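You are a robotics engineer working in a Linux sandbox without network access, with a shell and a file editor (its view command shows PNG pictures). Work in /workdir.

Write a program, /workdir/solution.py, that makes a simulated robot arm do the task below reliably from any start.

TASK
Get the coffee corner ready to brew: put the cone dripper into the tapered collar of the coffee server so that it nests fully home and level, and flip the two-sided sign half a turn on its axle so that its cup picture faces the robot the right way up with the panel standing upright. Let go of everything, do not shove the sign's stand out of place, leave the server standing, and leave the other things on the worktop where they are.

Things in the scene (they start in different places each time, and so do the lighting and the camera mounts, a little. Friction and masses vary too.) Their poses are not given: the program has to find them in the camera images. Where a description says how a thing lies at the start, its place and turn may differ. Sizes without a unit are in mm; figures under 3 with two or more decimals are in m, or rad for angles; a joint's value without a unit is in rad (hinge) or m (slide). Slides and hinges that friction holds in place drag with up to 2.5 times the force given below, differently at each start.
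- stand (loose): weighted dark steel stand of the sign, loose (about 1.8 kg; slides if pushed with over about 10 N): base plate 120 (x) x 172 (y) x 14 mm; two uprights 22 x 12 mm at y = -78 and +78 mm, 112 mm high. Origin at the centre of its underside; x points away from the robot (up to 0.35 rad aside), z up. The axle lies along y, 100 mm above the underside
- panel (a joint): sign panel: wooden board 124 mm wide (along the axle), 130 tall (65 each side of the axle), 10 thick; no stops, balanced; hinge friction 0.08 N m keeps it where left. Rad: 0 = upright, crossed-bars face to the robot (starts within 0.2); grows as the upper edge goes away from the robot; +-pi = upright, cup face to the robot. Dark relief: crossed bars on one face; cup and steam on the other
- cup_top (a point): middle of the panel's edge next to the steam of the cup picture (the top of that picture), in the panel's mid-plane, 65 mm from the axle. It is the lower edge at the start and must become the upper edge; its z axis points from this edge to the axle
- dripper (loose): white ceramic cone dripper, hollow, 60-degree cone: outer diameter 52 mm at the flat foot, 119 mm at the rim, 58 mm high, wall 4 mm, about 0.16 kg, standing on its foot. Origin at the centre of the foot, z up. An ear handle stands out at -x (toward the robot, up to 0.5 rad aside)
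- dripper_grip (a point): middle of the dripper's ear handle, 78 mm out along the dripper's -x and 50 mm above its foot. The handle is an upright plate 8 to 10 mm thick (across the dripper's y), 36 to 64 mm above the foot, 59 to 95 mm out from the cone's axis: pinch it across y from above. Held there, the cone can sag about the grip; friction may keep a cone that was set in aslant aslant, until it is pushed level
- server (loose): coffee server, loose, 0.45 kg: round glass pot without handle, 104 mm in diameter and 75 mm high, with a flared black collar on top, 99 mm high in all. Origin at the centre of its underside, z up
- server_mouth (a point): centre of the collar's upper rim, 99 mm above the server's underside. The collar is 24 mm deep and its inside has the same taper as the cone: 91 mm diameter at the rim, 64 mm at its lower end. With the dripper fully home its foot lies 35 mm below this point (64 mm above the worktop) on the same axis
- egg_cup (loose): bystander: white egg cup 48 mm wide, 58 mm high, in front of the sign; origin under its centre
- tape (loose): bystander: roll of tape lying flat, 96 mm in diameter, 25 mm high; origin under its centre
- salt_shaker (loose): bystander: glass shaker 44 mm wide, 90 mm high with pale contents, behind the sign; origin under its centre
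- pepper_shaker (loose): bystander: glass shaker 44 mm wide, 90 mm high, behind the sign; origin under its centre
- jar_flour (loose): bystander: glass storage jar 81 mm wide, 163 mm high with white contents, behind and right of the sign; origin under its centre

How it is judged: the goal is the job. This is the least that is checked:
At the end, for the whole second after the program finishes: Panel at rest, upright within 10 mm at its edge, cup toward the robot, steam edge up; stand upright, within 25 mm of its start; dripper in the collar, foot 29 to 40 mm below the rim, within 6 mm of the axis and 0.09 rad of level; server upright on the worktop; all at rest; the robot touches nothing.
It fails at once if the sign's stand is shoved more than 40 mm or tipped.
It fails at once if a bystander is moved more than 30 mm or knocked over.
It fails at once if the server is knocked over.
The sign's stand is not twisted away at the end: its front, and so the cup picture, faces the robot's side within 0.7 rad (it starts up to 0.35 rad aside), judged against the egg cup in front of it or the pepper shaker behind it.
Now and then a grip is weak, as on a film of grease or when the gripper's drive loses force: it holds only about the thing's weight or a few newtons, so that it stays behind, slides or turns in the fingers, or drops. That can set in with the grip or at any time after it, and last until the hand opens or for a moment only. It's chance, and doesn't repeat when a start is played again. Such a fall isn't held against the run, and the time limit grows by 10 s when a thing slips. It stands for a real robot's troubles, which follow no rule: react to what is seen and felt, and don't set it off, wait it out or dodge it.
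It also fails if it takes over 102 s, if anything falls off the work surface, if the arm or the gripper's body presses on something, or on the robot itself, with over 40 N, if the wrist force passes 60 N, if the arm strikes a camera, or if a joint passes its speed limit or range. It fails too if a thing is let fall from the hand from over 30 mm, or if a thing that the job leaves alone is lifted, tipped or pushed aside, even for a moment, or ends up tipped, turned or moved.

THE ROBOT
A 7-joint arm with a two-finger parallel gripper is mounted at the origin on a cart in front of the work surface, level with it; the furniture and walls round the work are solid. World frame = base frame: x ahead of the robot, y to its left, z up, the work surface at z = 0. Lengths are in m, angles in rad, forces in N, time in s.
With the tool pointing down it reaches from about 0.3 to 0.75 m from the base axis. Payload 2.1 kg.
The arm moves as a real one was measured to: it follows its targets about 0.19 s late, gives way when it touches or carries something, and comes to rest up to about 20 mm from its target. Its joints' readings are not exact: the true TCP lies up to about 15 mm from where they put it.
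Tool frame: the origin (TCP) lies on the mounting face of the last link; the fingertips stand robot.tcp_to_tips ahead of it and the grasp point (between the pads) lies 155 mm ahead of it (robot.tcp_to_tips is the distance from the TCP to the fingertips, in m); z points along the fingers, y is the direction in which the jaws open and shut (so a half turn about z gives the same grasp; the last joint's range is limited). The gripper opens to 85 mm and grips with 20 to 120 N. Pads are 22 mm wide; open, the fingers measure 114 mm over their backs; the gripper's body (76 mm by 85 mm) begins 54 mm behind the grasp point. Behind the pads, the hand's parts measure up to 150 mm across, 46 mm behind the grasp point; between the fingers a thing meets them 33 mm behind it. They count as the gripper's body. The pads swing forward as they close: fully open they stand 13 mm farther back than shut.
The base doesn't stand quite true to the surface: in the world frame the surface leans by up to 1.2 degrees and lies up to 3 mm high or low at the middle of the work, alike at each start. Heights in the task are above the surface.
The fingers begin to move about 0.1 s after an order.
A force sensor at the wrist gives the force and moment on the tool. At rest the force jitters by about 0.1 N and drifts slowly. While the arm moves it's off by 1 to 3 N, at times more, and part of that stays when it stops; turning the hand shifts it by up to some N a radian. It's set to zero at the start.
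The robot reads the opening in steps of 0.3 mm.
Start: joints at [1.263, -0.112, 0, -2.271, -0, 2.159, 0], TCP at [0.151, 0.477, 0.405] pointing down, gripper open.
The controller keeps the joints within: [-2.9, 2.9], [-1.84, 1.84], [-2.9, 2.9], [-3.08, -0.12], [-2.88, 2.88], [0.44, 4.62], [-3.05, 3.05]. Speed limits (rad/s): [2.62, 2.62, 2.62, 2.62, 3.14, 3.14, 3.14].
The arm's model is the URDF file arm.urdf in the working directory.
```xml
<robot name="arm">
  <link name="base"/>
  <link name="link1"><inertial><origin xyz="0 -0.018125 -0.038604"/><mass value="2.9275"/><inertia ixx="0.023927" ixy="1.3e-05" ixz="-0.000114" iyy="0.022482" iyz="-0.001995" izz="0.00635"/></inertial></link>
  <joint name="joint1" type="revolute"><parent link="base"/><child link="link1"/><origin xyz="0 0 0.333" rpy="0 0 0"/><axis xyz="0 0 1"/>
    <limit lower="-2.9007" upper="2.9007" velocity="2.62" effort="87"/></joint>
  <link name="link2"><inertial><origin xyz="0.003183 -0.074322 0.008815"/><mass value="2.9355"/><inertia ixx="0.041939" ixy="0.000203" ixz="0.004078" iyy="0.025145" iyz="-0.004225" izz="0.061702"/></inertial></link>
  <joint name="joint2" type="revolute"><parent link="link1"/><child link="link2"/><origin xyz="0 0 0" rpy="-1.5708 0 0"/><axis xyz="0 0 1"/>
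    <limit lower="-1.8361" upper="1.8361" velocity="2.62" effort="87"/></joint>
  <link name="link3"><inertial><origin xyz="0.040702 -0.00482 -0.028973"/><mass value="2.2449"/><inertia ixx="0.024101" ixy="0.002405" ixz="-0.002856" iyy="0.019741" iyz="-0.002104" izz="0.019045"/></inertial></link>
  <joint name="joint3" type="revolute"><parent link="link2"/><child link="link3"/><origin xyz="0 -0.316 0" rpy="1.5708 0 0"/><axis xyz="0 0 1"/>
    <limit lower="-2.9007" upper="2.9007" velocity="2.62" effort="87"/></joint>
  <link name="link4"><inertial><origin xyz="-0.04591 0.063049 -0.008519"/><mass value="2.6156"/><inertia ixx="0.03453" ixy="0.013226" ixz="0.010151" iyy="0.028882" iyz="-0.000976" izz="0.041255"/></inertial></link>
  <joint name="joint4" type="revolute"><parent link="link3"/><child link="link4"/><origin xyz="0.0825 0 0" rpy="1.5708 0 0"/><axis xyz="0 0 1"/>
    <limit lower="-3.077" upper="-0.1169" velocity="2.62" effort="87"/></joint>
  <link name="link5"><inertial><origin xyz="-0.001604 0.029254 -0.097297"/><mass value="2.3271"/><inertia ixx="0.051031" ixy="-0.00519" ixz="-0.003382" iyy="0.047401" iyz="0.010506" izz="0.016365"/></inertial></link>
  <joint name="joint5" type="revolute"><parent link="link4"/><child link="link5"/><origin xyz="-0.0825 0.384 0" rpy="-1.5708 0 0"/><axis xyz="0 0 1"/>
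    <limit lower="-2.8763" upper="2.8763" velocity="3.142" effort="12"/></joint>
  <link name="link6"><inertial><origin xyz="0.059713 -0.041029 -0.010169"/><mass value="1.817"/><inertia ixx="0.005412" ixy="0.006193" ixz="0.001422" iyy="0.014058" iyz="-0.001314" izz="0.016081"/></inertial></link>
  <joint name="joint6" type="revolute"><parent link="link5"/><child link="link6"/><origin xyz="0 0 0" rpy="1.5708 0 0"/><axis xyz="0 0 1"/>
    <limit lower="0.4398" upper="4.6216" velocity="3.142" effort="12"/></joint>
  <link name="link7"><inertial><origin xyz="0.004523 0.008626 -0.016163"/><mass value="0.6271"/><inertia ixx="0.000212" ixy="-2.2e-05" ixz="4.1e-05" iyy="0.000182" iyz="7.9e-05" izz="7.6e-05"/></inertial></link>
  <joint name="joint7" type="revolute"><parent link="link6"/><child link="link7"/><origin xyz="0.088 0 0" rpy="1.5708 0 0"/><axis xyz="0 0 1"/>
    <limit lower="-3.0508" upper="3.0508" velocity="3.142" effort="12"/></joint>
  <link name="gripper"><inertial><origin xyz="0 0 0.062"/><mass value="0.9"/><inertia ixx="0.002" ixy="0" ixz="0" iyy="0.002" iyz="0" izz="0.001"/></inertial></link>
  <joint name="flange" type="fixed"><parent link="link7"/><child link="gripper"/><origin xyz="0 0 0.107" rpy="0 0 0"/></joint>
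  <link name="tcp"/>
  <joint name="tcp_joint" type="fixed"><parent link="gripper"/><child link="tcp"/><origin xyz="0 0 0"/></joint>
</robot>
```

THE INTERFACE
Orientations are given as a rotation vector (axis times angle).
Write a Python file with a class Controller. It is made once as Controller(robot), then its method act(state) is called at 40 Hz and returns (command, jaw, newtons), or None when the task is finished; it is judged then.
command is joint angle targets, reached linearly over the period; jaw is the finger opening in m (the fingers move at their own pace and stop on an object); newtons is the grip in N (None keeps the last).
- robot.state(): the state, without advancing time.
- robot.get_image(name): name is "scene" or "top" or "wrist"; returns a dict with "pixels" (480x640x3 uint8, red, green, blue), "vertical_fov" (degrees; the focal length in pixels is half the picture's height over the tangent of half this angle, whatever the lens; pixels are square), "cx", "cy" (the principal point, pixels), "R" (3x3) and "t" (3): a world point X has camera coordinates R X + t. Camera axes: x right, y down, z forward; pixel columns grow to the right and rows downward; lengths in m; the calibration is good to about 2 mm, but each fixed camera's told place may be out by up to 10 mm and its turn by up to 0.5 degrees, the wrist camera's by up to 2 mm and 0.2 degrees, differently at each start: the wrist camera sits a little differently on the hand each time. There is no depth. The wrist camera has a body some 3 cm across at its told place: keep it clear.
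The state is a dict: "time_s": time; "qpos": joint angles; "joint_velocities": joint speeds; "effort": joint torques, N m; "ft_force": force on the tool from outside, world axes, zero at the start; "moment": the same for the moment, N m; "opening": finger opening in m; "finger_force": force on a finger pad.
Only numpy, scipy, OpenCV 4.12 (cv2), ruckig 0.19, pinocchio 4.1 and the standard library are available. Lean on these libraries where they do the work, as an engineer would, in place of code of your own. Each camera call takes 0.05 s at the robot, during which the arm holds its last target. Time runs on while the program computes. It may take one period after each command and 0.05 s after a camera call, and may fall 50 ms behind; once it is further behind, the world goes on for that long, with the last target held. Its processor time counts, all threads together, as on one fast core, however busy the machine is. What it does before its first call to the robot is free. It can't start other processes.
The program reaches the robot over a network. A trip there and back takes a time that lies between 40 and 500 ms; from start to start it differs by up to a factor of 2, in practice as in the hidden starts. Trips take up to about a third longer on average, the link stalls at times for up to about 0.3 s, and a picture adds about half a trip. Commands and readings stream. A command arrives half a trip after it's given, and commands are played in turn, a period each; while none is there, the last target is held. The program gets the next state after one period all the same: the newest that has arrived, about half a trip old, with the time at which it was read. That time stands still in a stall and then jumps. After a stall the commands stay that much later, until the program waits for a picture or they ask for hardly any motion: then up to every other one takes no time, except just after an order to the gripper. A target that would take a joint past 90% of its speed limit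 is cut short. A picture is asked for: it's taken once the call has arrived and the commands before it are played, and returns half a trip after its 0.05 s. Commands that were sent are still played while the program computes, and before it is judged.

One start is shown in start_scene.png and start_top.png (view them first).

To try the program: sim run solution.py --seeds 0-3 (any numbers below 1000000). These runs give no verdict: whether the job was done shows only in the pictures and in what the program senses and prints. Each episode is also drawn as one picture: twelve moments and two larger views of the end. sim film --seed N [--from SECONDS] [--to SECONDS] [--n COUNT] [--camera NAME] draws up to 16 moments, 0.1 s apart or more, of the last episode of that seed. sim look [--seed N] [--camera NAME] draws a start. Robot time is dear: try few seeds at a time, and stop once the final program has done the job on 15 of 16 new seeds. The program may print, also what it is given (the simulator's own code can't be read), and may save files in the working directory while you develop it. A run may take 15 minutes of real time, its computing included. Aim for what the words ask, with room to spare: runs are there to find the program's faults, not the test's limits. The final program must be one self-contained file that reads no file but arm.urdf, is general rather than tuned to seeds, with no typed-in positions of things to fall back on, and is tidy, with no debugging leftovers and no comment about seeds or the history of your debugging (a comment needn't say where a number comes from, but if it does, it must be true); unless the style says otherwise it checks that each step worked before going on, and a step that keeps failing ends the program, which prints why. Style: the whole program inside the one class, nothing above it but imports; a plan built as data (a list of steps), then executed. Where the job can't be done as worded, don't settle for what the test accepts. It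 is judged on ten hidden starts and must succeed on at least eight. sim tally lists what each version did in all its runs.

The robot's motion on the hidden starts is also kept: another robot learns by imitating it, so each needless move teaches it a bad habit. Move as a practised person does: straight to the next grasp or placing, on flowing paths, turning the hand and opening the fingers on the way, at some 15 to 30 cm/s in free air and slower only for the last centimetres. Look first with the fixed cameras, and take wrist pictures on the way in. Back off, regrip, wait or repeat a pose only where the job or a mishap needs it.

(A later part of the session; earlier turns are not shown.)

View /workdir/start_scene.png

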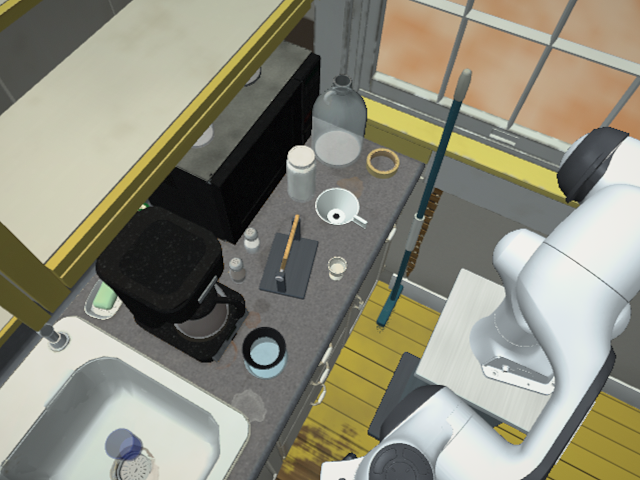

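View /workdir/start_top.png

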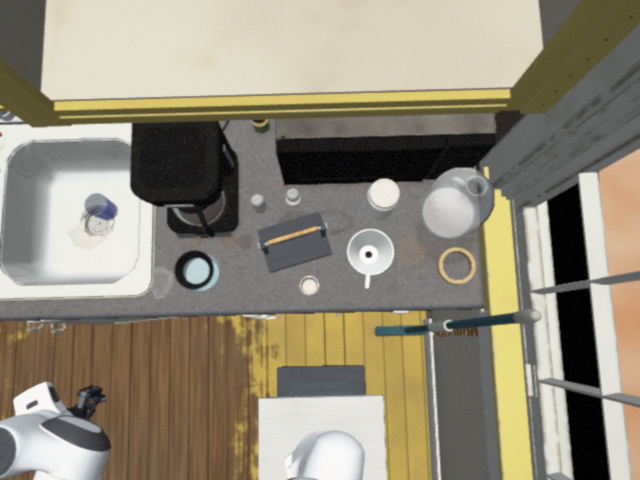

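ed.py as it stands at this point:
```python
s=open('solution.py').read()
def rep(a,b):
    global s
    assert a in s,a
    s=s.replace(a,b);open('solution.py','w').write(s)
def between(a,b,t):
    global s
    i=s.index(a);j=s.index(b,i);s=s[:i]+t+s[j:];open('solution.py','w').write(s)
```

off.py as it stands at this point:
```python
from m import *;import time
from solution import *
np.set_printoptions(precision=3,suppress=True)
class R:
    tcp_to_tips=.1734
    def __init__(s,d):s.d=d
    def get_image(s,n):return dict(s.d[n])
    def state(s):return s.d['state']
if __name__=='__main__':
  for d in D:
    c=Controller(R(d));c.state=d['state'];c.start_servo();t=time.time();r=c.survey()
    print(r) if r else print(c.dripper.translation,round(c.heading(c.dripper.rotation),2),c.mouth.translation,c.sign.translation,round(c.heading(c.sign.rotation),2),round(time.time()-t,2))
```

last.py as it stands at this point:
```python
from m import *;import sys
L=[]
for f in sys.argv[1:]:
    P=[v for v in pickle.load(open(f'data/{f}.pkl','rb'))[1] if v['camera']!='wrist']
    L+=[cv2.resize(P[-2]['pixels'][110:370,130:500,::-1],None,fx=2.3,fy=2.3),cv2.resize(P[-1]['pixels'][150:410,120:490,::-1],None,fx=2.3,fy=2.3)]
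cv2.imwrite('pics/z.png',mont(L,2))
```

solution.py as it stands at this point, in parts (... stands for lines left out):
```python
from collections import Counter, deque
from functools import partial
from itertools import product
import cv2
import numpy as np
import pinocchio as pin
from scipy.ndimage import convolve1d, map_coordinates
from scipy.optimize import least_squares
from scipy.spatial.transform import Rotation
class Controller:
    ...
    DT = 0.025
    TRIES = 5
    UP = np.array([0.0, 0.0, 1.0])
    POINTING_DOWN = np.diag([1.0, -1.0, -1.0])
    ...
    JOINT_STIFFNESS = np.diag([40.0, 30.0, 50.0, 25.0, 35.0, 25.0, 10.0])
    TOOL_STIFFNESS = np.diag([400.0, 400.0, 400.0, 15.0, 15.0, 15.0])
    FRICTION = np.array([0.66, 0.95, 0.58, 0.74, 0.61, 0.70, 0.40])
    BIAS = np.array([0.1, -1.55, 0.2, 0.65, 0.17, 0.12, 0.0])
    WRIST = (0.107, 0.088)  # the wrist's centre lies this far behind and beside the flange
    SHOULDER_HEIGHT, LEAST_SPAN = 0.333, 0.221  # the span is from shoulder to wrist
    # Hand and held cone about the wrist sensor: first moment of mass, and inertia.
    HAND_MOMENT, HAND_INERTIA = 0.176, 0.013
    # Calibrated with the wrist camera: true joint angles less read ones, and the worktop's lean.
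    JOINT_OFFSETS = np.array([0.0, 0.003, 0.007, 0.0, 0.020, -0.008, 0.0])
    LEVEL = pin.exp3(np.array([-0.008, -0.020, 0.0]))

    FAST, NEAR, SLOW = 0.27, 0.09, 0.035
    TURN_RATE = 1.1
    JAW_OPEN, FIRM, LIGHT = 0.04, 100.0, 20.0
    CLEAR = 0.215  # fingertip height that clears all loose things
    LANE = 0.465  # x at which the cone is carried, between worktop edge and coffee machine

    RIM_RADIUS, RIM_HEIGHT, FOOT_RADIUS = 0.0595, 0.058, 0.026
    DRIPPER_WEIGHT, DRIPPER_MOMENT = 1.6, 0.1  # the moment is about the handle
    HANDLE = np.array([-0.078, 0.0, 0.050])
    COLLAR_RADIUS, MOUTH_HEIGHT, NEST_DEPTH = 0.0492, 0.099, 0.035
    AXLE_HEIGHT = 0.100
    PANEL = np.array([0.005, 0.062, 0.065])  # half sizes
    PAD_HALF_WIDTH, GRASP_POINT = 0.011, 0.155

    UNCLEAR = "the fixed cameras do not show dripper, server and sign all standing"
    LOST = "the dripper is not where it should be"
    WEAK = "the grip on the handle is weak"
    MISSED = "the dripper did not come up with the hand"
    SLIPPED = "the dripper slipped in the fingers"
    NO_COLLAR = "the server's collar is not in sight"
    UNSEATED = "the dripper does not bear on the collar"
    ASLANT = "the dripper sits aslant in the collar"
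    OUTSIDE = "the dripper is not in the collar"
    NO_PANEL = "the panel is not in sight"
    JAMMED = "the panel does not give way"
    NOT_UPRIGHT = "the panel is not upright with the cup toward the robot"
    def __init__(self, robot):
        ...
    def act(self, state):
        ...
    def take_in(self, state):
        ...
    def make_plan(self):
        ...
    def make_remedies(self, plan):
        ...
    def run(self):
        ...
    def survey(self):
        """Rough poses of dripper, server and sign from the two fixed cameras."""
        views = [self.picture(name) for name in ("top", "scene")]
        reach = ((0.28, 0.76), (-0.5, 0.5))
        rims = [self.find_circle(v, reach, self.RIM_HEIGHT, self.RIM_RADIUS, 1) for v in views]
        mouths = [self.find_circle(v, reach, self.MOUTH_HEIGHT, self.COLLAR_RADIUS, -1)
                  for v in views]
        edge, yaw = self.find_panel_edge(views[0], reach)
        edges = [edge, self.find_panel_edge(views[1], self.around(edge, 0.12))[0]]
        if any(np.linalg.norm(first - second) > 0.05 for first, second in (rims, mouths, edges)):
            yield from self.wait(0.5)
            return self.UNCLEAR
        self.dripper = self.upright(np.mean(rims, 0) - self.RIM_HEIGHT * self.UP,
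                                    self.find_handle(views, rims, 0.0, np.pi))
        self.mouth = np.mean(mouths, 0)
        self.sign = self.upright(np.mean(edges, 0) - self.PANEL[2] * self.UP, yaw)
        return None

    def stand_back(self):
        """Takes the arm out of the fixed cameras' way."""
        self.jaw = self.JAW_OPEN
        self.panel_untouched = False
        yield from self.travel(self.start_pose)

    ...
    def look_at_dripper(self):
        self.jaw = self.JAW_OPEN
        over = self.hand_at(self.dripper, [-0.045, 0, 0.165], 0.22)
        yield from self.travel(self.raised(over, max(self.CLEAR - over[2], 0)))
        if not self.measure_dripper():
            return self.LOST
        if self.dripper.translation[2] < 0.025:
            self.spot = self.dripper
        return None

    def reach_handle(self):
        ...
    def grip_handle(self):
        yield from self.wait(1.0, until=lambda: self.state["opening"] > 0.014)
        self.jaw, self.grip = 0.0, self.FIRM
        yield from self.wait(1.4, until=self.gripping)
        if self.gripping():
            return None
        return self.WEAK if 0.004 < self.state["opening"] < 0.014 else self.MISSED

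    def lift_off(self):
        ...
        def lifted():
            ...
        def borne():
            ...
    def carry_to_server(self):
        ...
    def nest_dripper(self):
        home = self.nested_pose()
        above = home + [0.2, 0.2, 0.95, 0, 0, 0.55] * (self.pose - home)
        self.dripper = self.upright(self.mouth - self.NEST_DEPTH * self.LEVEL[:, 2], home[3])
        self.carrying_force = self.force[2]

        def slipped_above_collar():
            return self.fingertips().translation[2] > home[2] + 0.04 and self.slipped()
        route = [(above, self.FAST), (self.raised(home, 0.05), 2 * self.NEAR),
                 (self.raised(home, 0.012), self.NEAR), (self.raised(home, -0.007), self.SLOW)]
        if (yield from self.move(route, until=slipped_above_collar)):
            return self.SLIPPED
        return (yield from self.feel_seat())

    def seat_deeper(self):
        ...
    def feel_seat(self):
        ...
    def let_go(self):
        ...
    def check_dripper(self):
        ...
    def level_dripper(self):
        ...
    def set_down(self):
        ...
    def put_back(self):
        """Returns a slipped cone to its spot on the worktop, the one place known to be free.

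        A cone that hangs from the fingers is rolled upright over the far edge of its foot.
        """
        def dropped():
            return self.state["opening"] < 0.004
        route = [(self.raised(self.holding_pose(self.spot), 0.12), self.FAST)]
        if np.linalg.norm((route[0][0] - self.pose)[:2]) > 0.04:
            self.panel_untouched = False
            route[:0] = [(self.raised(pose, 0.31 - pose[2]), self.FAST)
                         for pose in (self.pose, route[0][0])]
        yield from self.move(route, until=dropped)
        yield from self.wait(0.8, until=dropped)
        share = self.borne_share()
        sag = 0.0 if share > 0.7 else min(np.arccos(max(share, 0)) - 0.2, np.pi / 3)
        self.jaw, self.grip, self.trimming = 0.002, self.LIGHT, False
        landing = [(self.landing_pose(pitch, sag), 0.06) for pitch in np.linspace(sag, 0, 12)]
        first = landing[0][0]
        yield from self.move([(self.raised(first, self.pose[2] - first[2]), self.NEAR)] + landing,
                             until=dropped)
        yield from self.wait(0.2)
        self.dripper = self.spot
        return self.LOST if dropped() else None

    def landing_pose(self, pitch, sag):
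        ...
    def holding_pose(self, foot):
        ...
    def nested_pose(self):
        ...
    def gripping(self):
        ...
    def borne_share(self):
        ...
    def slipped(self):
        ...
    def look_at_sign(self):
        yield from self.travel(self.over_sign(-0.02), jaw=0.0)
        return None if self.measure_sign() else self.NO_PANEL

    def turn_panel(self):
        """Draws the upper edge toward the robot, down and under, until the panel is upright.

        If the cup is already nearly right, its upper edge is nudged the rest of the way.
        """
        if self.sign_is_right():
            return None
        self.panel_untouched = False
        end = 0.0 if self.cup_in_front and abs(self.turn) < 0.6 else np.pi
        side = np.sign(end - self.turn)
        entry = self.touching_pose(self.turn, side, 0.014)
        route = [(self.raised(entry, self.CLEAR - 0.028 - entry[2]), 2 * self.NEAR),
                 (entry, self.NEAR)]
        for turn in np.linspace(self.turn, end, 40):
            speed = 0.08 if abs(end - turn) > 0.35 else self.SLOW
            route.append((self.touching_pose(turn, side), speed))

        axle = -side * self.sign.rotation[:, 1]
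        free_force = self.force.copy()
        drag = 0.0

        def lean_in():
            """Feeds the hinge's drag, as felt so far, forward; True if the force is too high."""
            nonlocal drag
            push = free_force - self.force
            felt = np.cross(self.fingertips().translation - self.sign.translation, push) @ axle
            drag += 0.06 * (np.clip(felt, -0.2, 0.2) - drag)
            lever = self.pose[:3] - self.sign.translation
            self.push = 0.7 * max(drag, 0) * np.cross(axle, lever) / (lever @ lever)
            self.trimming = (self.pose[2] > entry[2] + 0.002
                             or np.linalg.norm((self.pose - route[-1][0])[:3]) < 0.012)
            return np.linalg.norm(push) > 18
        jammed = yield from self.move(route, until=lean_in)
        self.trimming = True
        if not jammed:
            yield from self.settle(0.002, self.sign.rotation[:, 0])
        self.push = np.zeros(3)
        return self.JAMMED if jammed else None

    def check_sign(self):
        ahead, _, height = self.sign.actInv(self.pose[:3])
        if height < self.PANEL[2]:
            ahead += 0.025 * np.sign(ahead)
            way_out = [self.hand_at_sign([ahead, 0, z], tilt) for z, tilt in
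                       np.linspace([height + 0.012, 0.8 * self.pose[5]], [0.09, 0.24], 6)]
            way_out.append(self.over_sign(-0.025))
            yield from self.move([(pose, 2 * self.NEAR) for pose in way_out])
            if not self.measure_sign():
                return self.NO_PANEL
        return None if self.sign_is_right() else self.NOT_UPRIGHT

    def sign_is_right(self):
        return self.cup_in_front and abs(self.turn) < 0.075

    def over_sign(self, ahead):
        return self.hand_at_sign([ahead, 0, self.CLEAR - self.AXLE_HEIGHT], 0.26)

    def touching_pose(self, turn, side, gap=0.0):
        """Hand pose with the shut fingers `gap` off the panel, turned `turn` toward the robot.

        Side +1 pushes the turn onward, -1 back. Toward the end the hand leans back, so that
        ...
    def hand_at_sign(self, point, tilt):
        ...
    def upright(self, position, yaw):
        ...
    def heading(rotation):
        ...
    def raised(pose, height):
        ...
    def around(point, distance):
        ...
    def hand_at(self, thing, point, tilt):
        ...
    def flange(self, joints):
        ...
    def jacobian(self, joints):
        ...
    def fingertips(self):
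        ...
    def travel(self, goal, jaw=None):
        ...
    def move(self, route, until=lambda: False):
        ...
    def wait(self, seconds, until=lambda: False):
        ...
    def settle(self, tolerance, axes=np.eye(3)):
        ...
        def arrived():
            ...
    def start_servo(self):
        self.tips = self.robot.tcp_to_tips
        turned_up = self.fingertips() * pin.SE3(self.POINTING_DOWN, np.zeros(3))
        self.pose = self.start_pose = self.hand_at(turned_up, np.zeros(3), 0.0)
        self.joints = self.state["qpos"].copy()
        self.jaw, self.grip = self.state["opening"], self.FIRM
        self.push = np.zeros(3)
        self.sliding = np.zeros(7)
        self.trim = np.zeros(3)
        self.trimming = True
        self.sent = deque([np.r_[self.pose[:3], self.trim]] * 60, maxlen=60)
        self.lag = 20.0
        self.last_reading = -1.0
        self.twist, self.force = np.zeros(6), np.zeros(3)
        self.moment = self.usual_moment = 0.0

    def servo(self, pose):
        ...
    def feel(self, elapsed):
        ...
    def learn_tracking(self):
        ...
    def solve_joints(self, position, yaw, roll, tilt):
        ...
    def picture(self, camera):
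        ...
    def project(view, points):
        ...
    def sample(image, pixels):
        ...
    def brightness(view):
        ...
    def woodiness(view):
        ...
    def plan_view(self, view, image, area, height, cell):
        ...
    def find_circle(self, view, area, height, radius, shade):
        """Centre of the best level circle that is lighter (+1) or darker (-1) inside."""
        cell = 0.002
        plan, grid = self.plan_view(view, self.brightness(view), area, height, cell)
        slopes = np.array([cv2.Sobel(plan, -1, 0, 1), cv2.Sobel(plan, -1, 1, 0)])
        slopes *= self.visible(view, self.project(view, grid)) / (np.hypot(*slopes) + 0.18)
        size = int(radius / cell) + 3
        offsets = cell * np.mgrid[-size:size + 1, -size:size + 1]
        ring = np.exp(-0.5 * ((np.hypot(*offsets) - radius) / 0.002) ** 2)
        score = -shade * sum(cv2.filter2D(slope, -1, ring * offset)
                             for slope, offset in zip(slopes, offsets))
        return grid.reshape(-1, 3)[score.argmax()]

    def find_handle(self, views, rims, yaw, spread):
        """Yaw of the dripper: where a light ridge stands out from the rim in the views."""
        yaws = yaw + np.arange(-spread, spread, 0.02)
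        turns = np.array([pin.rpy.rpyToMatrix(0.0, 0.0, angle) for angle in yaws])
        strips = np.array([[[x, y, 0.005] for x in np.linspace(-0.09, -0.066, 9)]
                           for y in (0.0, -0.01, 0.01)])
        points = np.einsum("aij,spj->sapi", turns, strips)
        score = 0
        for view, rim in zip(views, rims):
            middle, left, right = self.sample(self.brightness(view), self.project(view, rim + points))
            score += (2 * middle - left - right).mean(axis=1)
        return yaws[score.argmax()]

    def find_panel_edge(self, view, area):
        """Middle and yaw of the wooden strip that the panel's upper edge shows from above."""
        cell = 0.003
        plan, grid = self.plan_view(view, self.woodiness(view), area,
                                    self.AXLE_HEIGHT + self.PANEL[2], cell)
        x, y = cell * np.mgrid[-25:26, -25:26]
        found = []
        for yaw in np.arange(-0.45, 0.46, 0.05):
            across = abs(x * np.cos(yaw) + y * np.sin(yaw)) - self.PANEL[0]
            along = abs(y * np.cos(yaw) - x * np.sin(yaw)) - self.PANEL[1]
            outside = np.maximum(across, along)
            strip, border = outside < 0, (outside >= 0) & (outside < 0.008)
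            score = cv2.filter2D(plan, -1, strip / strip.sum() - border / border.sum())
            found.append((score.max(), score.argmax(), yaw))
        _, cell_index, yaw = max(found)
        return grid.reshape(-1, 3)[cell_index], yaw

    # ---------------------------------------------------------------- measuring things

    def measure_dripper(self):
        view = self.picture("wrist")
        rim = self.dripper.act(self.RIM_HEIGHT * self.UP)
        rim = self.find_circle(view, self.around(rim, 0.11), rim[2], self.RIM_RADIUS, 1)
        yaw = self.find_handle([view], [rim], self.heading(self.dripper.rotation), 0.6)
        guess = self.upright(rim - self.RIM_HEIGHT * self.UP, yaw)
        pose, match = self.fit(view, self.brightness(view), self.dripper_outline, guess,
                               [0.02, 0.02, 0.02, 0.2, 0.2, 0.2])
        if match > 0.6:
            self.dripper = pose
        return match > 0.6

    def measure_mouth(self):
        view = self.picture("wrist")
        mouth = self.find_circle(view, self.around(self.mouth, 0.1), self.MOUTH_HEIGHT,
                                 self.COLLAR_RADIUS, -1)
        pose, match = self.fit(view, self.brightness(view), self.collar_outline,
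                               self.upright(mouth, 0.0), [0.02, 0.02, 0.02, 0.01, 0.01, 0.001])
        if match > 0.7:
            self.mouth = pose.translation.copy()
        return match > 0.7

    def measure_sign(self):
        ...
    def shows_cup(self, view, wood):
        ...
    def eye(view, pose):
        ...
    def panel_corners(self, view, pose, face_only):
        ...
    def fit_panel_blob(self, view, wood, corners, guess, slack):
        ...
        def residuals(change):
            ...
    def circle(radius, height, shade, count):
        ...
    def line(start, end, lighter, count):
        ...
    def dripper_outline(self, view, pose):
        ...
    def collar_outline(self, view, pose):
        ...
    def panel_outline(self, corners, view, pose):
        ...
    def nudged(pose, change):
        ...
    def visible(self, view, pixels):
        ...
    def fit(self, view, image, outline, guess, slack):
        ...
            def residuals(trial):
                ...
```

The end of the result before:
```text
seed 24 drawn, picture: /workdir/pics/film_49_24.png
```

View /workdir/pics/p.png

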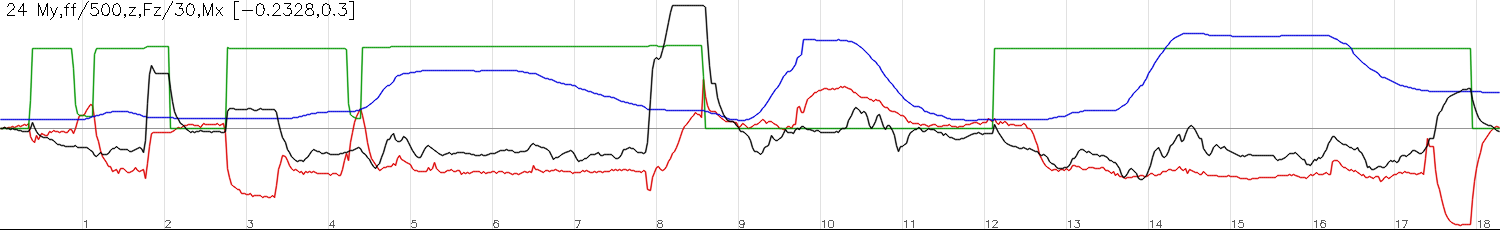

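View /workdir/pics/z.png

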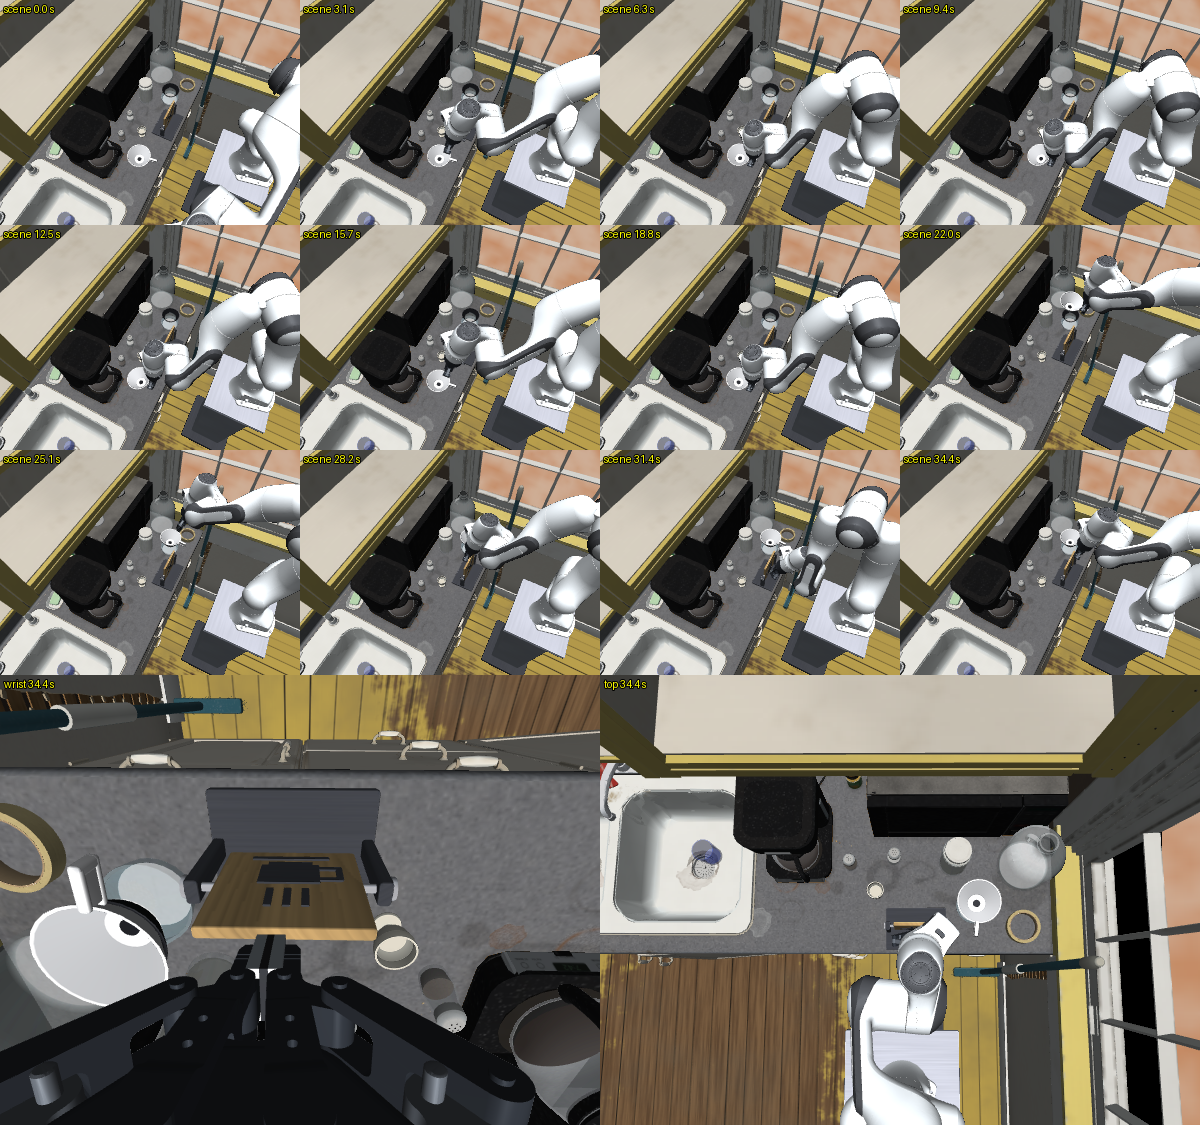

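```bash
cd /workdir; python3 - <<'E'
from ed import *
between("        rims = [self.find_circle","        return None\n\n    def stand_back",'''        rims = self.find_in_views(views, reach, self.RIM_HEIGHT, self.RIM_RADIUS, 1)
        mouths = self.find_in_views(views, reach, self.MOUTH_HEIGHT, self.COLLAR_RADIUS, -1)
        if not rims or not mouths:
            yield from self.wait(0.3)
            return self.UNCLEAR
        self.dripper = self.upright(np.mean(rims, 0) - self.RIM_HEIGHT * self.UP,
                                    self.find_handle(views, rims, 0.0, 1.6))
        self.mouth = np.mean(mouths, 0)
        edge, yaw = self.find_panel_edge(views[0], reach)
        second_opinion, _ = self.find_panel_edge(views[1], self.around(edge, 0.12))
        if np.linalg.norm(second_opinion - edge) < 0.04:
            edge = (edge + second_opinion) / 2
        self.sign = self.upright(edge - self.PANEL[2] * self.UP, yaw)
''')
rep('do not show dripper, server and sign all standing','do not show both dripper and server standing')
rep('''        """Centre of the best level circle that is lighter (+1) or darker (-1) inside."""''','''        """Centre and score (up to 1) of the best level circle, lighter (+1) or darker inside."""''')
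rep('''        return grid.reshape(-1, 3)[score.argmax()]
''','''        return grid.reshape(-1, 3)[score.argmax()], score.max() / (radius * ring.sum())

    def find_in_views(self, views, area, *circle):
        """A circle's centre in the first view, and in the second if that shows it there too."""
        centre, score = self.find_circle(views[0], area, *circle)
        if score < 0.45:
            return []
        other, score = self.find_circle(views[1], self.around(centre, 0.11), *circle)
        return [centre, other] if score > 0.35 and np.linalg.norm(other - centre) < 0.045 else [centre]
''')
rep("cv2.filter2D(slope, -1, ring * offset)","cv2.filter2D(slope, -1, ring * offset, borderType=cv2.BORDER_CONSTANT)")
rep("        rim = self.find_circle(","        rim, _ = self.find_circle(")
rep("        mouth = self.find_circle(view, self.around(self.mouth, 0.1), self.MOUTH_HEIGHT,\n","        mouth, _ = self.find_circle(view, self.around(self.mouth, 0.1), self.MOUTH_HEIGHT,\n   ")
between("    def check_sign","        return None if self.sign_is_right()",'''    def check_sign(self):
        """After a stroke, backs off the panel and rises to where the wrist camera sees it."""
        if self.sign_is_right():
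            return None
        ahead, _, height = self.sign.actInv(self.pose[:3])
        ahead += 0.025 * np.sign(ahead)
        climb = np.linspace([height + 0.012, 0.8 * self.pose[5]], [max(height, 0.09), 0.24], 6)
        way_out = [self.hand_at_sign([ahead, 0, z], tilt) for z, tilt in climb] + [self.over_sign()]
        yield from self.move([(pose, self.BRISK) for pose in way_out])
        if not self.measure_sign():
            return self.NO_PANEL
''')
rep("over_sign(self, ahead):\n        return self.hand_at_sign([ahead,","over_sign(self):\n        return self.hand_at_sign([-0.02,");rep("self.over_sign(-0.02)","self.over_sign()")
rep("2 * self.NEAR","self.BRISK");rep("FAST, NEAR, SLOW = 0.27, 0.09","FAST, BRISK, NEAR, SLOW = 0.27, 0.18, 0.09")
between("        self.jaw, self.grip, self.trimming = 0.002","        yield from self.wait(0.2)",'''        airborne = self.force[2]

        def ease_grip():
            """Once the worktop pushes back, lets the handle turn between the pads."""
            if self.jaw == 0.0 and self.gripping() and self.force[2] > airborne + 4:
                self.jaw = self.state["opening"] + 0.001
            return dropped()
        landing = [(self.landing_pose(pitch, sag), 0.05) for pitch in np.linspace(sag, 0, 12)]
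        first = landing[0][0]
        self.trimming = False
        yield from self.move([(self.raised(first, self.pose[2] - first[2]), self.NEAR)] + landing,
                             until=ease_grip)
''')
rep("JAW_OPEN, FIRM, LIGHT = 0.04, 100.0, 20.0","JAW_OPEN, GRIP = 0.04, 100.0")
rep("self.jaw, self.grip = 0.0, self.FIRM","self.jaw = 0.0");rep('self.jaw, self.grip = self.state["opening"], self.FIRM','self.jaw = self.state["opening"]');rep("self.jaw, self.grip\n","self.jaw, self.GRIP\n");rep("self.FIRM","self.GRIP")
rep("        self.panel_untouched = False\n        yield from self.travel(self.start_pose)","        self.panel_untouched, self.trimming = False, True\n        yield from self.travel(self.start_pose)")
E
cat > st2.py <<'E'
from off import *;import glob
from scipy.spatial.transform import Rotation as Ro
v=dict(D[0]['top'],camera='top');v['R']=Ro.from_matrix([d['top']['R'] for d in D]).mean().as_matrix();v['t']=np.mean([d['top']['t'] for d in D],0);v['focal']=240/np.tan(np.radians(v['vertical_fov'])/2)
c=Controller(None);A=((0.28, 0.76), (-0.5, 0.5));O=[]
sc=lambda v:[c.find_circle(v,A,.058,.0595,1)[1],c.find_circle(v,A,.099,.0492,-1)[1]]
for f in sorted(glob.glob('looks/t*')):
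    v['pixels']=cv2.imread(f)[...,::-1].copy();O.append(sc(v))
print(np.sort(O,0)[:5].T,np.median(O,0))
O=[sc(pickle.load(open(f,'rb'))[1][1]) for f in glob.glob('data/b?/*.pkl')];print(np.sort(O,0)[:5].T)
for f in('drop8','drop9','drop10'):print(sc(pickle.load(open(f'data/{f}.pkl','rb'))[1][-2]))
E
python3 st2.py; sed -n 1,420p solution.py
```

```text
[[0.567 0.588 0.634 0.645 0.646]
 [0.671 0.675 0.677 0.685 0.686]] [0.714 0.736]
[[0.623 0.646 0.65  0.653 0.655]
 [0.676 0.679 0.683 0.688 0.688]]
[np.float64(0.40418467567679656), np.float64(0.7535128313526134)]
[np.float64(0.3861682155154771), np.float64(0.7560422717773434)]
[np.float64(0.45013021820156957), np.float64(0.7457294488725041)]
from collections import Counter, deque
from functools import partial
from itertools import product

import cv2
import numpy as np
import pinocchio as pin
from scipy.ndimage import convolve1d, map_coordinates
from scipy.optimize import least_squares
from scipy.spatial.transform import Rotation


class Controller:
    """Nests the dripper in the server and flips the sign with one fingertip stroke.

    The fixed cameras find the things roughly. The wrist camera measures each one on the way
    in, which cancels most of the error in the joint readings.

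    A hand pose is (x, y, z, yaw, roll, tilt) of the point between the shut fingertips; a positive
    tilt points the fingers away from the robot. Poses of things are pin.SE3.
    """

    DT = 0.025
    TRIES = 5
    UP = np.array([0.0, 0.0, 1.0])
    POINTING_DOWN = np.diag([1.0, -1.0, -1.0])

    # The arm's springs, dry friction and steady pull, joint by joint.
    JOINT_STIFFNESS = np.diag([40.0, 30.0, 50.0, 25.0, 35.0, 25.0, 10.0])
    TOOL_STIFFNESS = np.diag([400.0, 400.0, 400.0, 15.0, 15.0, 15.0])
    FRICTION = np.array([0.66, 0.95, 0.58, 0.74, 0.61, 0.70, 0.40])
    BIAS = np.array([0.1, -1.55, 0.2, 0.65, 0.17, 0.12, 0.0])
    WRIST = (0.107, 0.088)  # the wrist's centre lies this far behind and beside the flange
    SHOULDER_HEIGHT, LEAST_SPAN = 0.333, 0.221  # the span is from shoulder to wrist
    # Hand and held cone about the wrist sensor: first moment of mass, and inertia.
    HAND_MOMENT, HAND_INERTIA = 0.176, 0.013
    # Calibrated with the wrist camera: true joint angles less read ones, and the worktop's lean.
    JOINT_OFFSETS = np.array([0.0, 0.003, 0.007, 0.0, 0.020, -0.008, 0.0])
    LEVEL = pin.exp3(np.array([-0.008, -0.020, 0.0]))

    FAST, BRISK, NEAR, SLOW = 0.27, 0.18, 0.09, 0.035
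    TURN_RATE = 1.1
    JAW_OPEN, GRIP = 0.04, 100.0
    CLEAR = 0.215  # fingertip height that clears all loose things
    LANE = 0.465  # x at which the cone is carried, between worktop edge and coffee machine

    RIM_RADIUS, RIM_HEIGHT, FOOT_RADIUS = 0.0595, 0.058, 0.026
    DRIPPER_WEIGHT, DRIPPER_MOMENT = 1.6, 0.1  # the moment is about the handle
    HANDLE = np.array([-0.078, 0.0, 0.050])
    COLLAR_RADIUS, MOUTH_HEIGHT, NEST_DEPTH = 0.0492, 0.099, 0.035
    AXLE_HEIGHT = 0.100
    PANEL = np.array([0.005, 0.062, 0.065])  # half sizes
    PAD_HALF_WIDTH, GRASP_POINT = 0.011, 0.155

    UNCLEAR = "the fixed cameras do not show both dripper and server standing"
    LOST = "the dripper is not where it should be"
    WEAK = "the grip on the handle is weak"
    MISSED = "the dripper did not come up with the hand"
    SLIPPED = "the dripper slipped in the fingers"
    NO_COLLAR = "the server's collar is not in sight"
    UNSEATED = "the dripper does not bear on the collar"
    ASLANT = "the dripper sits aslant in the collar"
    OUTSIDE = "the dripper is not in the collar"
    NO_PANEL = "the panel is not in sight"
    JAMMED = "the panel does not give way"
    NOT_UPRIGHT = "the panel is not upright with the cup toward the robot"

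    def __init__(self, robot):
        cv2.setNumThreads(1)
        self.robot = robot
        self.model = pin.buildModelFromUrdf("arm.urdf")
        self.data = self.model.createData()
        self.tcp = self.model.getFrameId("tcp")
        self.program = self.run()

    def act(self, state):
        self.take_in(state)
        return next(self.program, None)

    def take_in(self, state):
        self.state = dict(state, qpos=state["qpos"] + self.JOINT_OFFSETS)

    # ---------------------------------------------------------------- the plan

    def make_plan(self):
        """The steps in order; the job nearer to the hand comes first."""
        dripper_job = [self.look_at_dripper, self.reach_handle, self.grip_handle, self.lift_off,
                       self.carry_to_server, self.nest_dripper, self.let_go, self.check_dripper]
        sign_job = [self.look_at_sign, self.turn_panel, self.check_sign]
        to_dripper, to_sign = (np.linalg.norm(thing.translation - self.pose[:3])
                               for thing in (self.dripper, self.sign))
        return dripper_job + sign_job if to_dripper < to_sign else sign_job + dripper_job

    def make_remedies(self, plan):
        """For each trouble: the steps that mend it, and the step at which the plan resumes."""
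        look_again = [self.stand_back, self.survey]
        return {
            self.UNCLEAR: ([self.survey], plan[0]),
            self.LOST: (look_again, plan[0]),
            self.WEAK: ([self.set_down, self.let_go], self.grip_handle),
            self.MISSED: ([self.set_down, self.let_go], self.look_at_dripper),
            self.SLIPPED: ([self.put_back, self.let_go], plan[0]),
            self.NO_COLLAR: ([self.put_back, self.let_go] + look_again, self.look_at_dripper),
            self.UNSEATED: ([self.seat_deeper], self.let_go),
            self.ASLANT: ([self.reach_handle, self.grip_handle, self.level_dripper], self.let_go),
            self.OUTSIDE: ([], self.reach_handle),
            self.NO_PANEL: (look_again, self.look_at_sign),
            self.JAMMED: ([], self.check_sign),
            self.NOT_UPRIGHT: ([], self.turn_panel),
        }

    def run(self):
        """Executes the plan. A step yields commands and returns None, or what went wrong."""
        self.start_servo()
        self.panel_untouched = True
        trouble = yield from self.survey()
        if trouble:
            print(f"Stopped: {trouble}")
            return
        plan = self.make_plan()
        remedies = self.make_remedies(plan)
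        failures = Counter()
        pending = deque(plan)
        while pending:
            step = pending.popleft()
            trouble = yield from step()
            if trouble:
                failures[trouble] += 1
                if failures[trouble] == self.TRIES:
                    print(f"Stopped: {step.__name__} keeps failing: {trouble}")
                    return
                print(f"{step.__name__}: {trouble}")
                remedy, resume = remedies[trouble]
                pending = deque(remedy + plan[plan.index(resume):])
        print("Done: the dripper is nested and the sign shows the cup")

    def survey(self):
        """Rough poses of dripper, server and sign from the two fixed cameras."""
        views = [self.picture(name) for name in ("top", "scene")]
        reach = ((0.28, 0.76), (-0.5, 0.5))
        rims = self.find_in_views(views, reach, self.RIM_HEIGHT, self.RIM_RADIUS, 1)
        mouths = self.find_in_views(views, reach, self.MOUTH_HEIGHT, self.COLLAR_RADIUS, -1)
        if not rims or not mouths:
            yield from self.wait(0.3)
            return self.UNCLEAR
        self.dripper = self.upright(np.mean(rims, 0) - self.RIM_HEIGHT * self.UP,
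                                    self.find_handle(views, rims, 0.0, 1.6))
        self.mouth = np.mean(mouths, 0)
        edge, yaw = self.find_panel_edge(views[0], reach)
        second_opinion, _ = self.find_panel_edge(views[1], self.around(edge, 0.12))
        if np.linalg.norm(second_opinion - edge) < 0.04:
            edge = (edge + second_opinion) / 2
        self.sign = self.upright(edge - self.PANEL[2] * self.UP, yaw)
        return None

    def stand_back(self):
        """Takes the arm out of the fixed cameras' way."""
        self.jaw = self.JAW_OPEN
        self.panel_untouched, self.trimming = False, True
        yield from self.travel(self.start_pose)

    # ---------------------------------------------------------------- the dripper

    def look_at_dripper(self):
        self.jaw = self.JAW_OPEN
        over = self.hand_at(self.dripper, [-0.045, 0, 0.165], 0.22)
        yield from self.travel(self.raised(over, max(self.CLEAR - over[2], 0)))
        if not self.measure_dripper():
            return self.LOST
        if self.dripper.translation[2] < 0.025:
            self.spot = self.dripper
        return None

    def reach_handle(self):
        grasp = self.holding_pose(self.dripper)
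        yield from self.move([(self.raised(grasp, 0.05), self.FAST), (grasp, self.NEAR)])
        yield from self.settle(0.003)
        self.empty_moment, self.empty_force = self.moment, self.force[2]

    def grip_handle(self):
        yield from self.wait(1.0, until=lambda: self.state["opening"] > 0.014)
        self.jaw = 0.0
        yield from self.wait(1.4, until=self.gripping)
        if self.gripping():
            return None
        return self.WEAK if 0.004 < self.state["opening"] < 0.014 else self.MISSED

    def lift_off(self):
        """Lifts the cone just clear: a sound grip then bears the moment of its weight."""
        start = self.pose[2]

        def lifted():
            return self.fingertips().translation[2] > start + 0.008

        def borne():
            return lifted() and self.borne_share() > 0.45
        yield from self.move([(self.raised(self.pose, 0.02), self.NEAR)],
                             until=lambda: not self.gripping())
        yield from self.wait(1.0, until=lambda: borne() or not self.gripping())
        self.usual_moment = self.moment
        if self.gripping() and borne():
            return None
        return self.MISSED if lifted() else self.WEAK

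    def carry_to_server(self):
        """Carries the cone over the sign, and measures the collar before the hand hides it."""
        over = self.raised(self.nested_pose(), 0.135)
        inward = np.sign(self.sign.translation[1] - self.mouth[1])
        to_lane = np.clip(self.LANE - np.r_[self.dripper.translation[0], self.mouth[0]], -0.01, 0.03)
        lookout = over + [max(to_lane[1], 0), 0.125 * inward, 0, 0, 0, 0.25]
        lifted = self.pose + 0.12 * (lookout - self.pose) + [to_lane[0], 0, 0, 0, 0, 0.12]
        lifted[2] = over[2]
        if (yield from self.move([(lifted, self.FAST), (lookout, self.FAST)], until=self.slipped)):
            return self.SLIPPED
        return None if self.measure_mouth() else self.NO_COLLAR

    def nest_dripper(self):
        home = self.nested_pose()
        above = home + [0.2, 0.2, 0.95, 0, 0, 0.55] * (self.pose - home)
        self.dripper = self.upright(self.mouth - self.NEST_DEPTH * self.LEVEL[:, 2], home[3])
        self.carrying_force = self.force[2]

        def slipped_above_collar():
            return self.fingertips().translation[2] > home[2] + 0.04 and self.slipped()
        route = [(above, self.FAST), (self.raised(home, 0.05), self.BRISK),
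                 (self.raised(home, 0.012), self.NEAR), (self.raised(home, -0.007), self.SLOW)]
        if (yield from self.move(route, until=slipped_above_collar)):
            return self.SLIPPED
        return (yield from self.feel_seat())

    def seat_deeper(self):
        yield from self.move([(self.raised(self.pose, -0.005), self.SLOW)])
        return (yield from self.feel_seat())

    def feel_seat(self):
        """Waits for the collar to take the cone's weight off the hand."""
        self.trimming = False
        seated = yield from self.wait(
            1.0, until=lambda: self.force[2] > self.carrying_force + 2 or not self.gripping())
        return None if seated or self.force[2] > self.carrying_force + 0.8 else self.UNSEATED

    def let_go(self):
        self.jaw = self.JAW_OPEN
        yield from self.wait(0.25)
        self.trimming = True

    def check_dripper(self):
        trouble = yield from self.look_at_dripper()
        if trouble:
            return trouble
        middle = self.dripper.act(self.NEST_DEPTH * self.UP)
        if np.any(abs(middle - self.mouth) > [0.025, 0.025, 0.012]):
            return self.OUTSIDE
        self.mouth = middle
        slant = np.linalg.norm(np.cross(self.dripper.rotation[:, 2], self.LEVEL[:, 2]))
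        return None if slant < 0.045 else self.ASLANT

    def level_dripper(self):
        """Eases an aslant cone out of the taper, turning it level, and sets it in again."""
        home = self.nested_pose()
        self.carrying_force = self.empty_force - self.DRIPPER_WEIGHT
        yield from self.move([(self.raised(home, 0.018), self.NEAR),
                              (self.raised(home, -0.007), self.SLOW)])
        return (yield from self.feel_seat())

    def set_down(self):
        """Lowers a cone that has barely left its place."""
        self.trimming = False
        yield from self.move([(self.holding_pose(self.dripper), self.NEAR)])

    def put_back(self):
        """Returns a slipped cone to its spot on the worktop, the one place known to be free.

        A cone that hangs from the fingers is rolled upright over the far edge of its foot.
        """
        def dropped():
            return self.state["opening"] < 0.004
        route = [(self.raised(self.holding_pose(self.spot), 0.12), self.FAST)]
        if np.linalg.norm((route[0][0] - self.pose)[:2]) > 0.04:
            self.panel_untouched = False
            route[:0] = [(self.raised(pose, 0.31 - pose[2]), self.FAST)
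                         for pose in (self.pose, route[0][0])]
        yield from self.move(route, until=dropped)
        yield from self.wait(0.8, until=dropped)
        share = self.borne_share()
        sag = 0.0 if share > 0.7 else min(np.arccos(max(share, 0)) - 0.2, np.pi / 3)
        airborne = self.force[2]

        def ease_grip():
            """Once the worktop pushes back, lets the handle turn between the pads."""
            if self.jaw == 0.0 and self.gripping() and self.force[2] > airborne + 4:
                self.jaw = self.state["opening"] + 0.001
            return dropped()
        landing = [(self.landing_pose(pitch, sag), 0.05) for pitch in np.linspace(sag, 0, 12)]
        first = landing[0][0]
        self.trimming = False
        yield from self.move([(self.raised(first, self.pose[2] - first[2]), self.NEAR)] + landing,
                             until=ease_grip)
        yield from self.wait(0.2)
        self.dripper = self.spot
        return self.LOST if dropped() else None

    def landing_pose(self, pitch, sag):
        """Hand pose that holds the cone tipped forward by `pitch`, bearing on its foot's edge."""
        edge = np.array([self.FOOT_RADIUS, 0, 0])
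        handle = edge + pin.rpy.rpyToMatrix(0.0, pitch, 0.0) @ (self.HANDLE - edge)
        shift = handle - self.HANDLE - [0.018 * sag, 0, 0.001 + 0.003 * sag]
        return self.holding_pose(self.spot * pin.SE3(np.eye(3), shift))

    def holding_pose(self, foot):
        """Hand pose that pinches the handle of a dripper standing at the given pose."""
        return self.hand_at(foot, self.HANDLE - (self.tips - self.GRASP_POINT) * self.UP, 0.0)

    def nested_pose(self):
        """Hand pose with the cone home, turned just enough to have the handle toward the base."""
        toward_base = 0.7 * np.arctan2(self.mouth[1], self.mouth[0])
        yaw = np.clip(self.pose[3], toward_base - 0.15, toward_base + 0.15)
        return self.holding_pose(self.upright(self.mouth - self.NEST_DEPTH * self.LEVEL[:, 2], yaw))

    def gripping(self):
        return 0.004 < self.state["opening"] < 0.014 and self.state["finger_force"] > self.GRIP / 2

    def borne_share(self):
        """How much of a level cone's moment the fingers bear; valid with the hand as it gripped."""
        return (self.empty_moment - self.moment) / self.DRIPPER_MOMENT

    def slipped(self):
        """A weak grip shows in the pad force, or as a sudden change in the cone's moment."""
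        return not self.gripping() or abs(self.moment - self.usual_moment) > 0.07

    # ---------------------------------------------------------------- the sign

    def look_at_sign(self):
        yield from self.travel(self.over_sign(), jaw=0.0)
        return None if self.measure_sign() else self.NO_PANEL

    def turn_panel(self):
        """Draws the upper edge toward the robot, down and under, until the panel is upright.

        If the cup is already nearly right, its upper edge is nudged the rest of the way.
        """
        if self.sign_is_right():
            return None
        self.panel_untouched = False
        end = 0.0 if self.cup_in_front and abs(self.turn) < 0.6 else np.pi
        side = np.sign(end - self.turn)
        entry = self.touching_pose(self.turn, side, 0.014)
        route = [(self.raised(entry, self.CLEAR - 0.028 - entry[2]), self.BRISK),
                 (entry, self.NEAR)]
        for turn in np.linspace(self.turn, end, 40):
            speed = 0.08 if abs(end - turn) > 0.35 else self.SLOW
            route.append((self.touching_pose(turn, side), speed))

        axle = -side * self.sign.rotation[:, 1]
        free_force = self.force.copy()
        drag = 0.0

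        def lean_in():
            """Feeds the hinge's drag, as felt so far, forward; True if the force is too high."""
            nonlocal drag
            push = free_force - self.force
            felt = np.cross(self.fingertips().translation - self.sign.translation, push) @ axle
            drag += 0.06 * (np.clip(felt, -0.2, 0.2) - drag)
            lever = self.pose[:3] - self.sign.translation
            self.push = 0.7 * max(drag, 0) * np.cross(axle, lever) / (lever @ lever)
            self.trimming = (self.pose[2] > entry[2] + 0.002
                             or np.linalg.norm((self.pose - route[-1][0])[:3]) < 0.012)
            return np.linalg.norm(push) > 18
        jammed = yield from self.move(route, until=lean_in)
        self.trimming = True
        if not jammed:
            yield from self.settle(0.002, self.sign.rotation[:, 0])
        self.push = np.zeros(3)
        return self.JAMMED if jammed else None

    def check_sign(self):
        """After a stroke, backs off the panel and rises to where the wrist camera sees it."""
        if self.sign_is_right():
            return None
        ahead, _, height = self.sign.actInv(self.pose[:3])
        ahead += 0.025 * np.sign(ahead)
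        climb = np.linspace([height + 0.012, 0.8 * self.pose[5]], [max(height, 0.09), 0.24], 6)
        way_out = [self.hand_at_sign([ahead, 0, z], tilt) for z, tilt in climb] + [self.over_sign()]
        yield from self.move([(pose, self.BRISK) for pose in way_out])
        if not self.measure_sign():
            return self.NO_PANEL
        return None if self.sign_is_right() else self.NOT_UPRIGHT

    def sign_is_right(self):
        return self.cup_in_front and abs(self.turn) < 0.075

    def over_sign(self):
        return self.hand_at_sign([-0.02, 0, self.CLEAR - self.AXLE_HEIGHT], 0.26)

    def touching_pose(self, turn, side, gap=0.0):
        """Hand pose with the shut fingers `gap` off the panel, turned `turn` toward the robot.

        Side +1 pushes the turn onward, -1 back. Toward the end the hand leans back, so that
        its body clears the half of the panel that is coming up. The fingertips roll on the
        panel at first and slide outward only once that presses the stand down.
        """
        tilt = np.interp(turn, [1.7, 3.1], [0.25, 0.45])
        lever = np.interp(turn, [-0.6, 1.3, 1.7, 2.6], [0.064, 0.047, 0.049, 0.055])
        if side < 0:
            lever = 0.052
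        along = np.array([-np.sin(turn), 0, np.cos(turn)])
        normal = side * np.array([np.cos(turn), 0, np.sin(turn)])
        lean = side * (tilt - turn)
        standoff = self.PAD_HALF_WIDTH * abs(np.cos(lean))
        if lean > 0:  # the fingers' flank lies on the panel's edge
            standoff = self.PAD_HALF_WIDTH / np.cos(lean) + (self.PANEL[2] - lever) * np.tan(lean)
        return self.hand_at_sign(lever * along + (self.PANEL[0] + standoff + gap) * normal, tilt)

    def hand_at_sign(self, point, tilt):
        """Hand pose at a point of the sign's frame, leaning straight toward the base.

        Leaning any other way would spin the wrist round where it is stretched straight. Near
        the base the lean is cut back, so that the elbow does not fold to its stop.
        """
        x, y, z, yaw, _, tilt = self.hand_at(self.sign, point, tilt)
```

```bash
cd /workdir; python3 - <<'E'
from ed import *
rep('''        if (yield from self.move([(lifted, self.FAST), (lookout, self.FAST)], until=self.slipped)):''','''        route = [(pose, self.FAST) for pose in (self.raised(self.pose, 0.1), lifted, lookout)]
        if (yield from self.move(route, until=self.slipped)):''')
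rep("to_lane = np.clip(self.LANE - np.r_[self.dripper.translation[0], self.mouth[0]], -0.01, 0.03)","ends = np.array([self.dripper.translation[0], self.mouth[0]])\n        to_lane = np.clip(self.LANE - ends, -0.01, 0.03)")
rep("self.pose + 0.12 * (lookout","self.pose + 0.08 * (lookout")
between("        if score < 0.45:","    def find_handle",'''        other, other_score = self.find_circle(views[1], self.around(centre, 0.11), *circle)
        if min(score, other_score) > 0.42 and np.linalg.norm(other - centre) < 0.045:
            return [centre, other]
        return [centre] if score > 0.52 else []

''')
between("        edge, yaw = self.find_panel_edge(views[0]","    def stand_back",'''        self.sign = self.find_sign(views)
        return None

    def resurvey_sign(self):
        yield from self.stand_back()
        self.sign = self.find_sign([self.picture(name) for name in ("top", "scene")])

''')
rep("        reach = ((0.28, 0.76), (-0.5, 0.5))\n","");rep("(views, reach, ","(views, ");rep("(self, views, area, *circle)","(self, views, *circle)");rep("(views[0], area, *circle)","(views[0], self.REACH, *circle)")
rep("    CLEAR =","    REACH = ((0.28, 0.76), (-0.5, 0.5))  # the ranges of x and y searched for things\n    CLEAR =")
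rep("    def find_panel_edge",'''    def find_sign(self, views):
        """The axle's pose, taken to lie straight under the panel's upper edge."""
        edge, yaw = self.find_panel_edge(views[0], self.REACH)
        other, _ = self.find_panel_edge(views[1], self.around(edge, 0.12))
        if np.linalg.norm(other - edge) < 0.04:
            edge = (edge + other) / 2
        return self.upright(edge - self.PANEL[2] * self.UP, yaw)

    def find_panel_edge''')
rep("self.NO_PANEL: (look_again,","self.NO_PANEL: ([self.resurvey_sign],")
between("    def measure_dripper","    def measure_mouth",'''    def measure_dripper(self):
        view = self.picture("wrist")
        rim = self.dripper.act(self.RIM_HEIGHT * self.UP)
        rim, _ = self.find_circle(view, self.around(rim, 0.12), rim[2], self.RIM_RADIUS, 1)
        yaw = self.find_handle([view], [rim], self.heading(self.dripper.rotation), 0.6)
        guesses = [self.upright(rim - self.RIM_HEIGHT * self.UP, yaw)]
        for sag in (0.0, 0.25, 0.5):  # tipped in the collar, the cone turns about its rim's middle
            turned = pin.rpy.rpyToMatrix(0.0, sag, 0.0)
            guesses.append(self.dripper * pin.SE3(turned, self.RIM_HEIGHT * (self.UP - turned[:, 2])))
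        for guess in guesses:
            pose, match = self.fit(view, self.brightness(view), self.dripper_outline, guess,
                                   [0.02, 0.02, 0.02, 0.2, 0.2, 0.2])
            if match > 0.7:
                self.dripper = pose
                return True
        return False

''')
rep("""in, which cancels most of the error in the joint readings.""","""in, and again afterwards to check the result.""")
rep("        self.panel_untouched = True\n","        self.panel_untouched = True  # so it is known to show the bars\n")
E
cat >> st2.py <<'E'
R_=[]
for f in sorted(glob.glob('looks/t*')):
    v['pixels']=cv2.imread(f)[...,::-1].copy();r,_=c.find_circle(v,A,.058,.0595,1);m,_=c.find_circle(v,A,.099,.049,-1);e,y=c.find_panel_edge(v,A);h=c.find_handle([v],[r],0,1.6);j,js=c.find_circle(v,((.38,.75),(-.33,.2)),.16,.036,1)
    c.tips=.1734;c.mouth=m;c.pose=np.r_[0,0,0,h,0,0];out=[int(f[7:10])]
    for P in(c.holding_pose(c.upright(r-[0,0,.058],h)),c.nested_pose()):
        T=c.upright(P[:3],P[3]);d=lambda p:np.linalg.norm(np.maximum(abs(T.actInv(p)[:2])-[.025,.062],0));S=c.upright(e,y)
        out+=[d(j)-.0405,min(d(S.act(np.array([0,s,0]))) for s in np.linspace(-.085,.085,9))-.011]
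    R_.append(out)
R_=np.array(R_)
for k in range(1,5):print(R_[R_[:,k].argsort()[:4]][:,[0,k]].T)
E
python3 st2.py | tail -8
```

```text
[[101.    161.    135.    141.   ]
 [ -0.021   0.078   0.088   0.097]]
[[141.    168.    161.    138.   ]
 [ -0.011   0.002   0.044   0.059]]
[[110.    156.    107.    147.   ]
 [  0.021   0.057   0.131   0.136]]
[[147.    102.    157.    139.   ]
 [ -0.002   0.019   0.021   0.048]]
```

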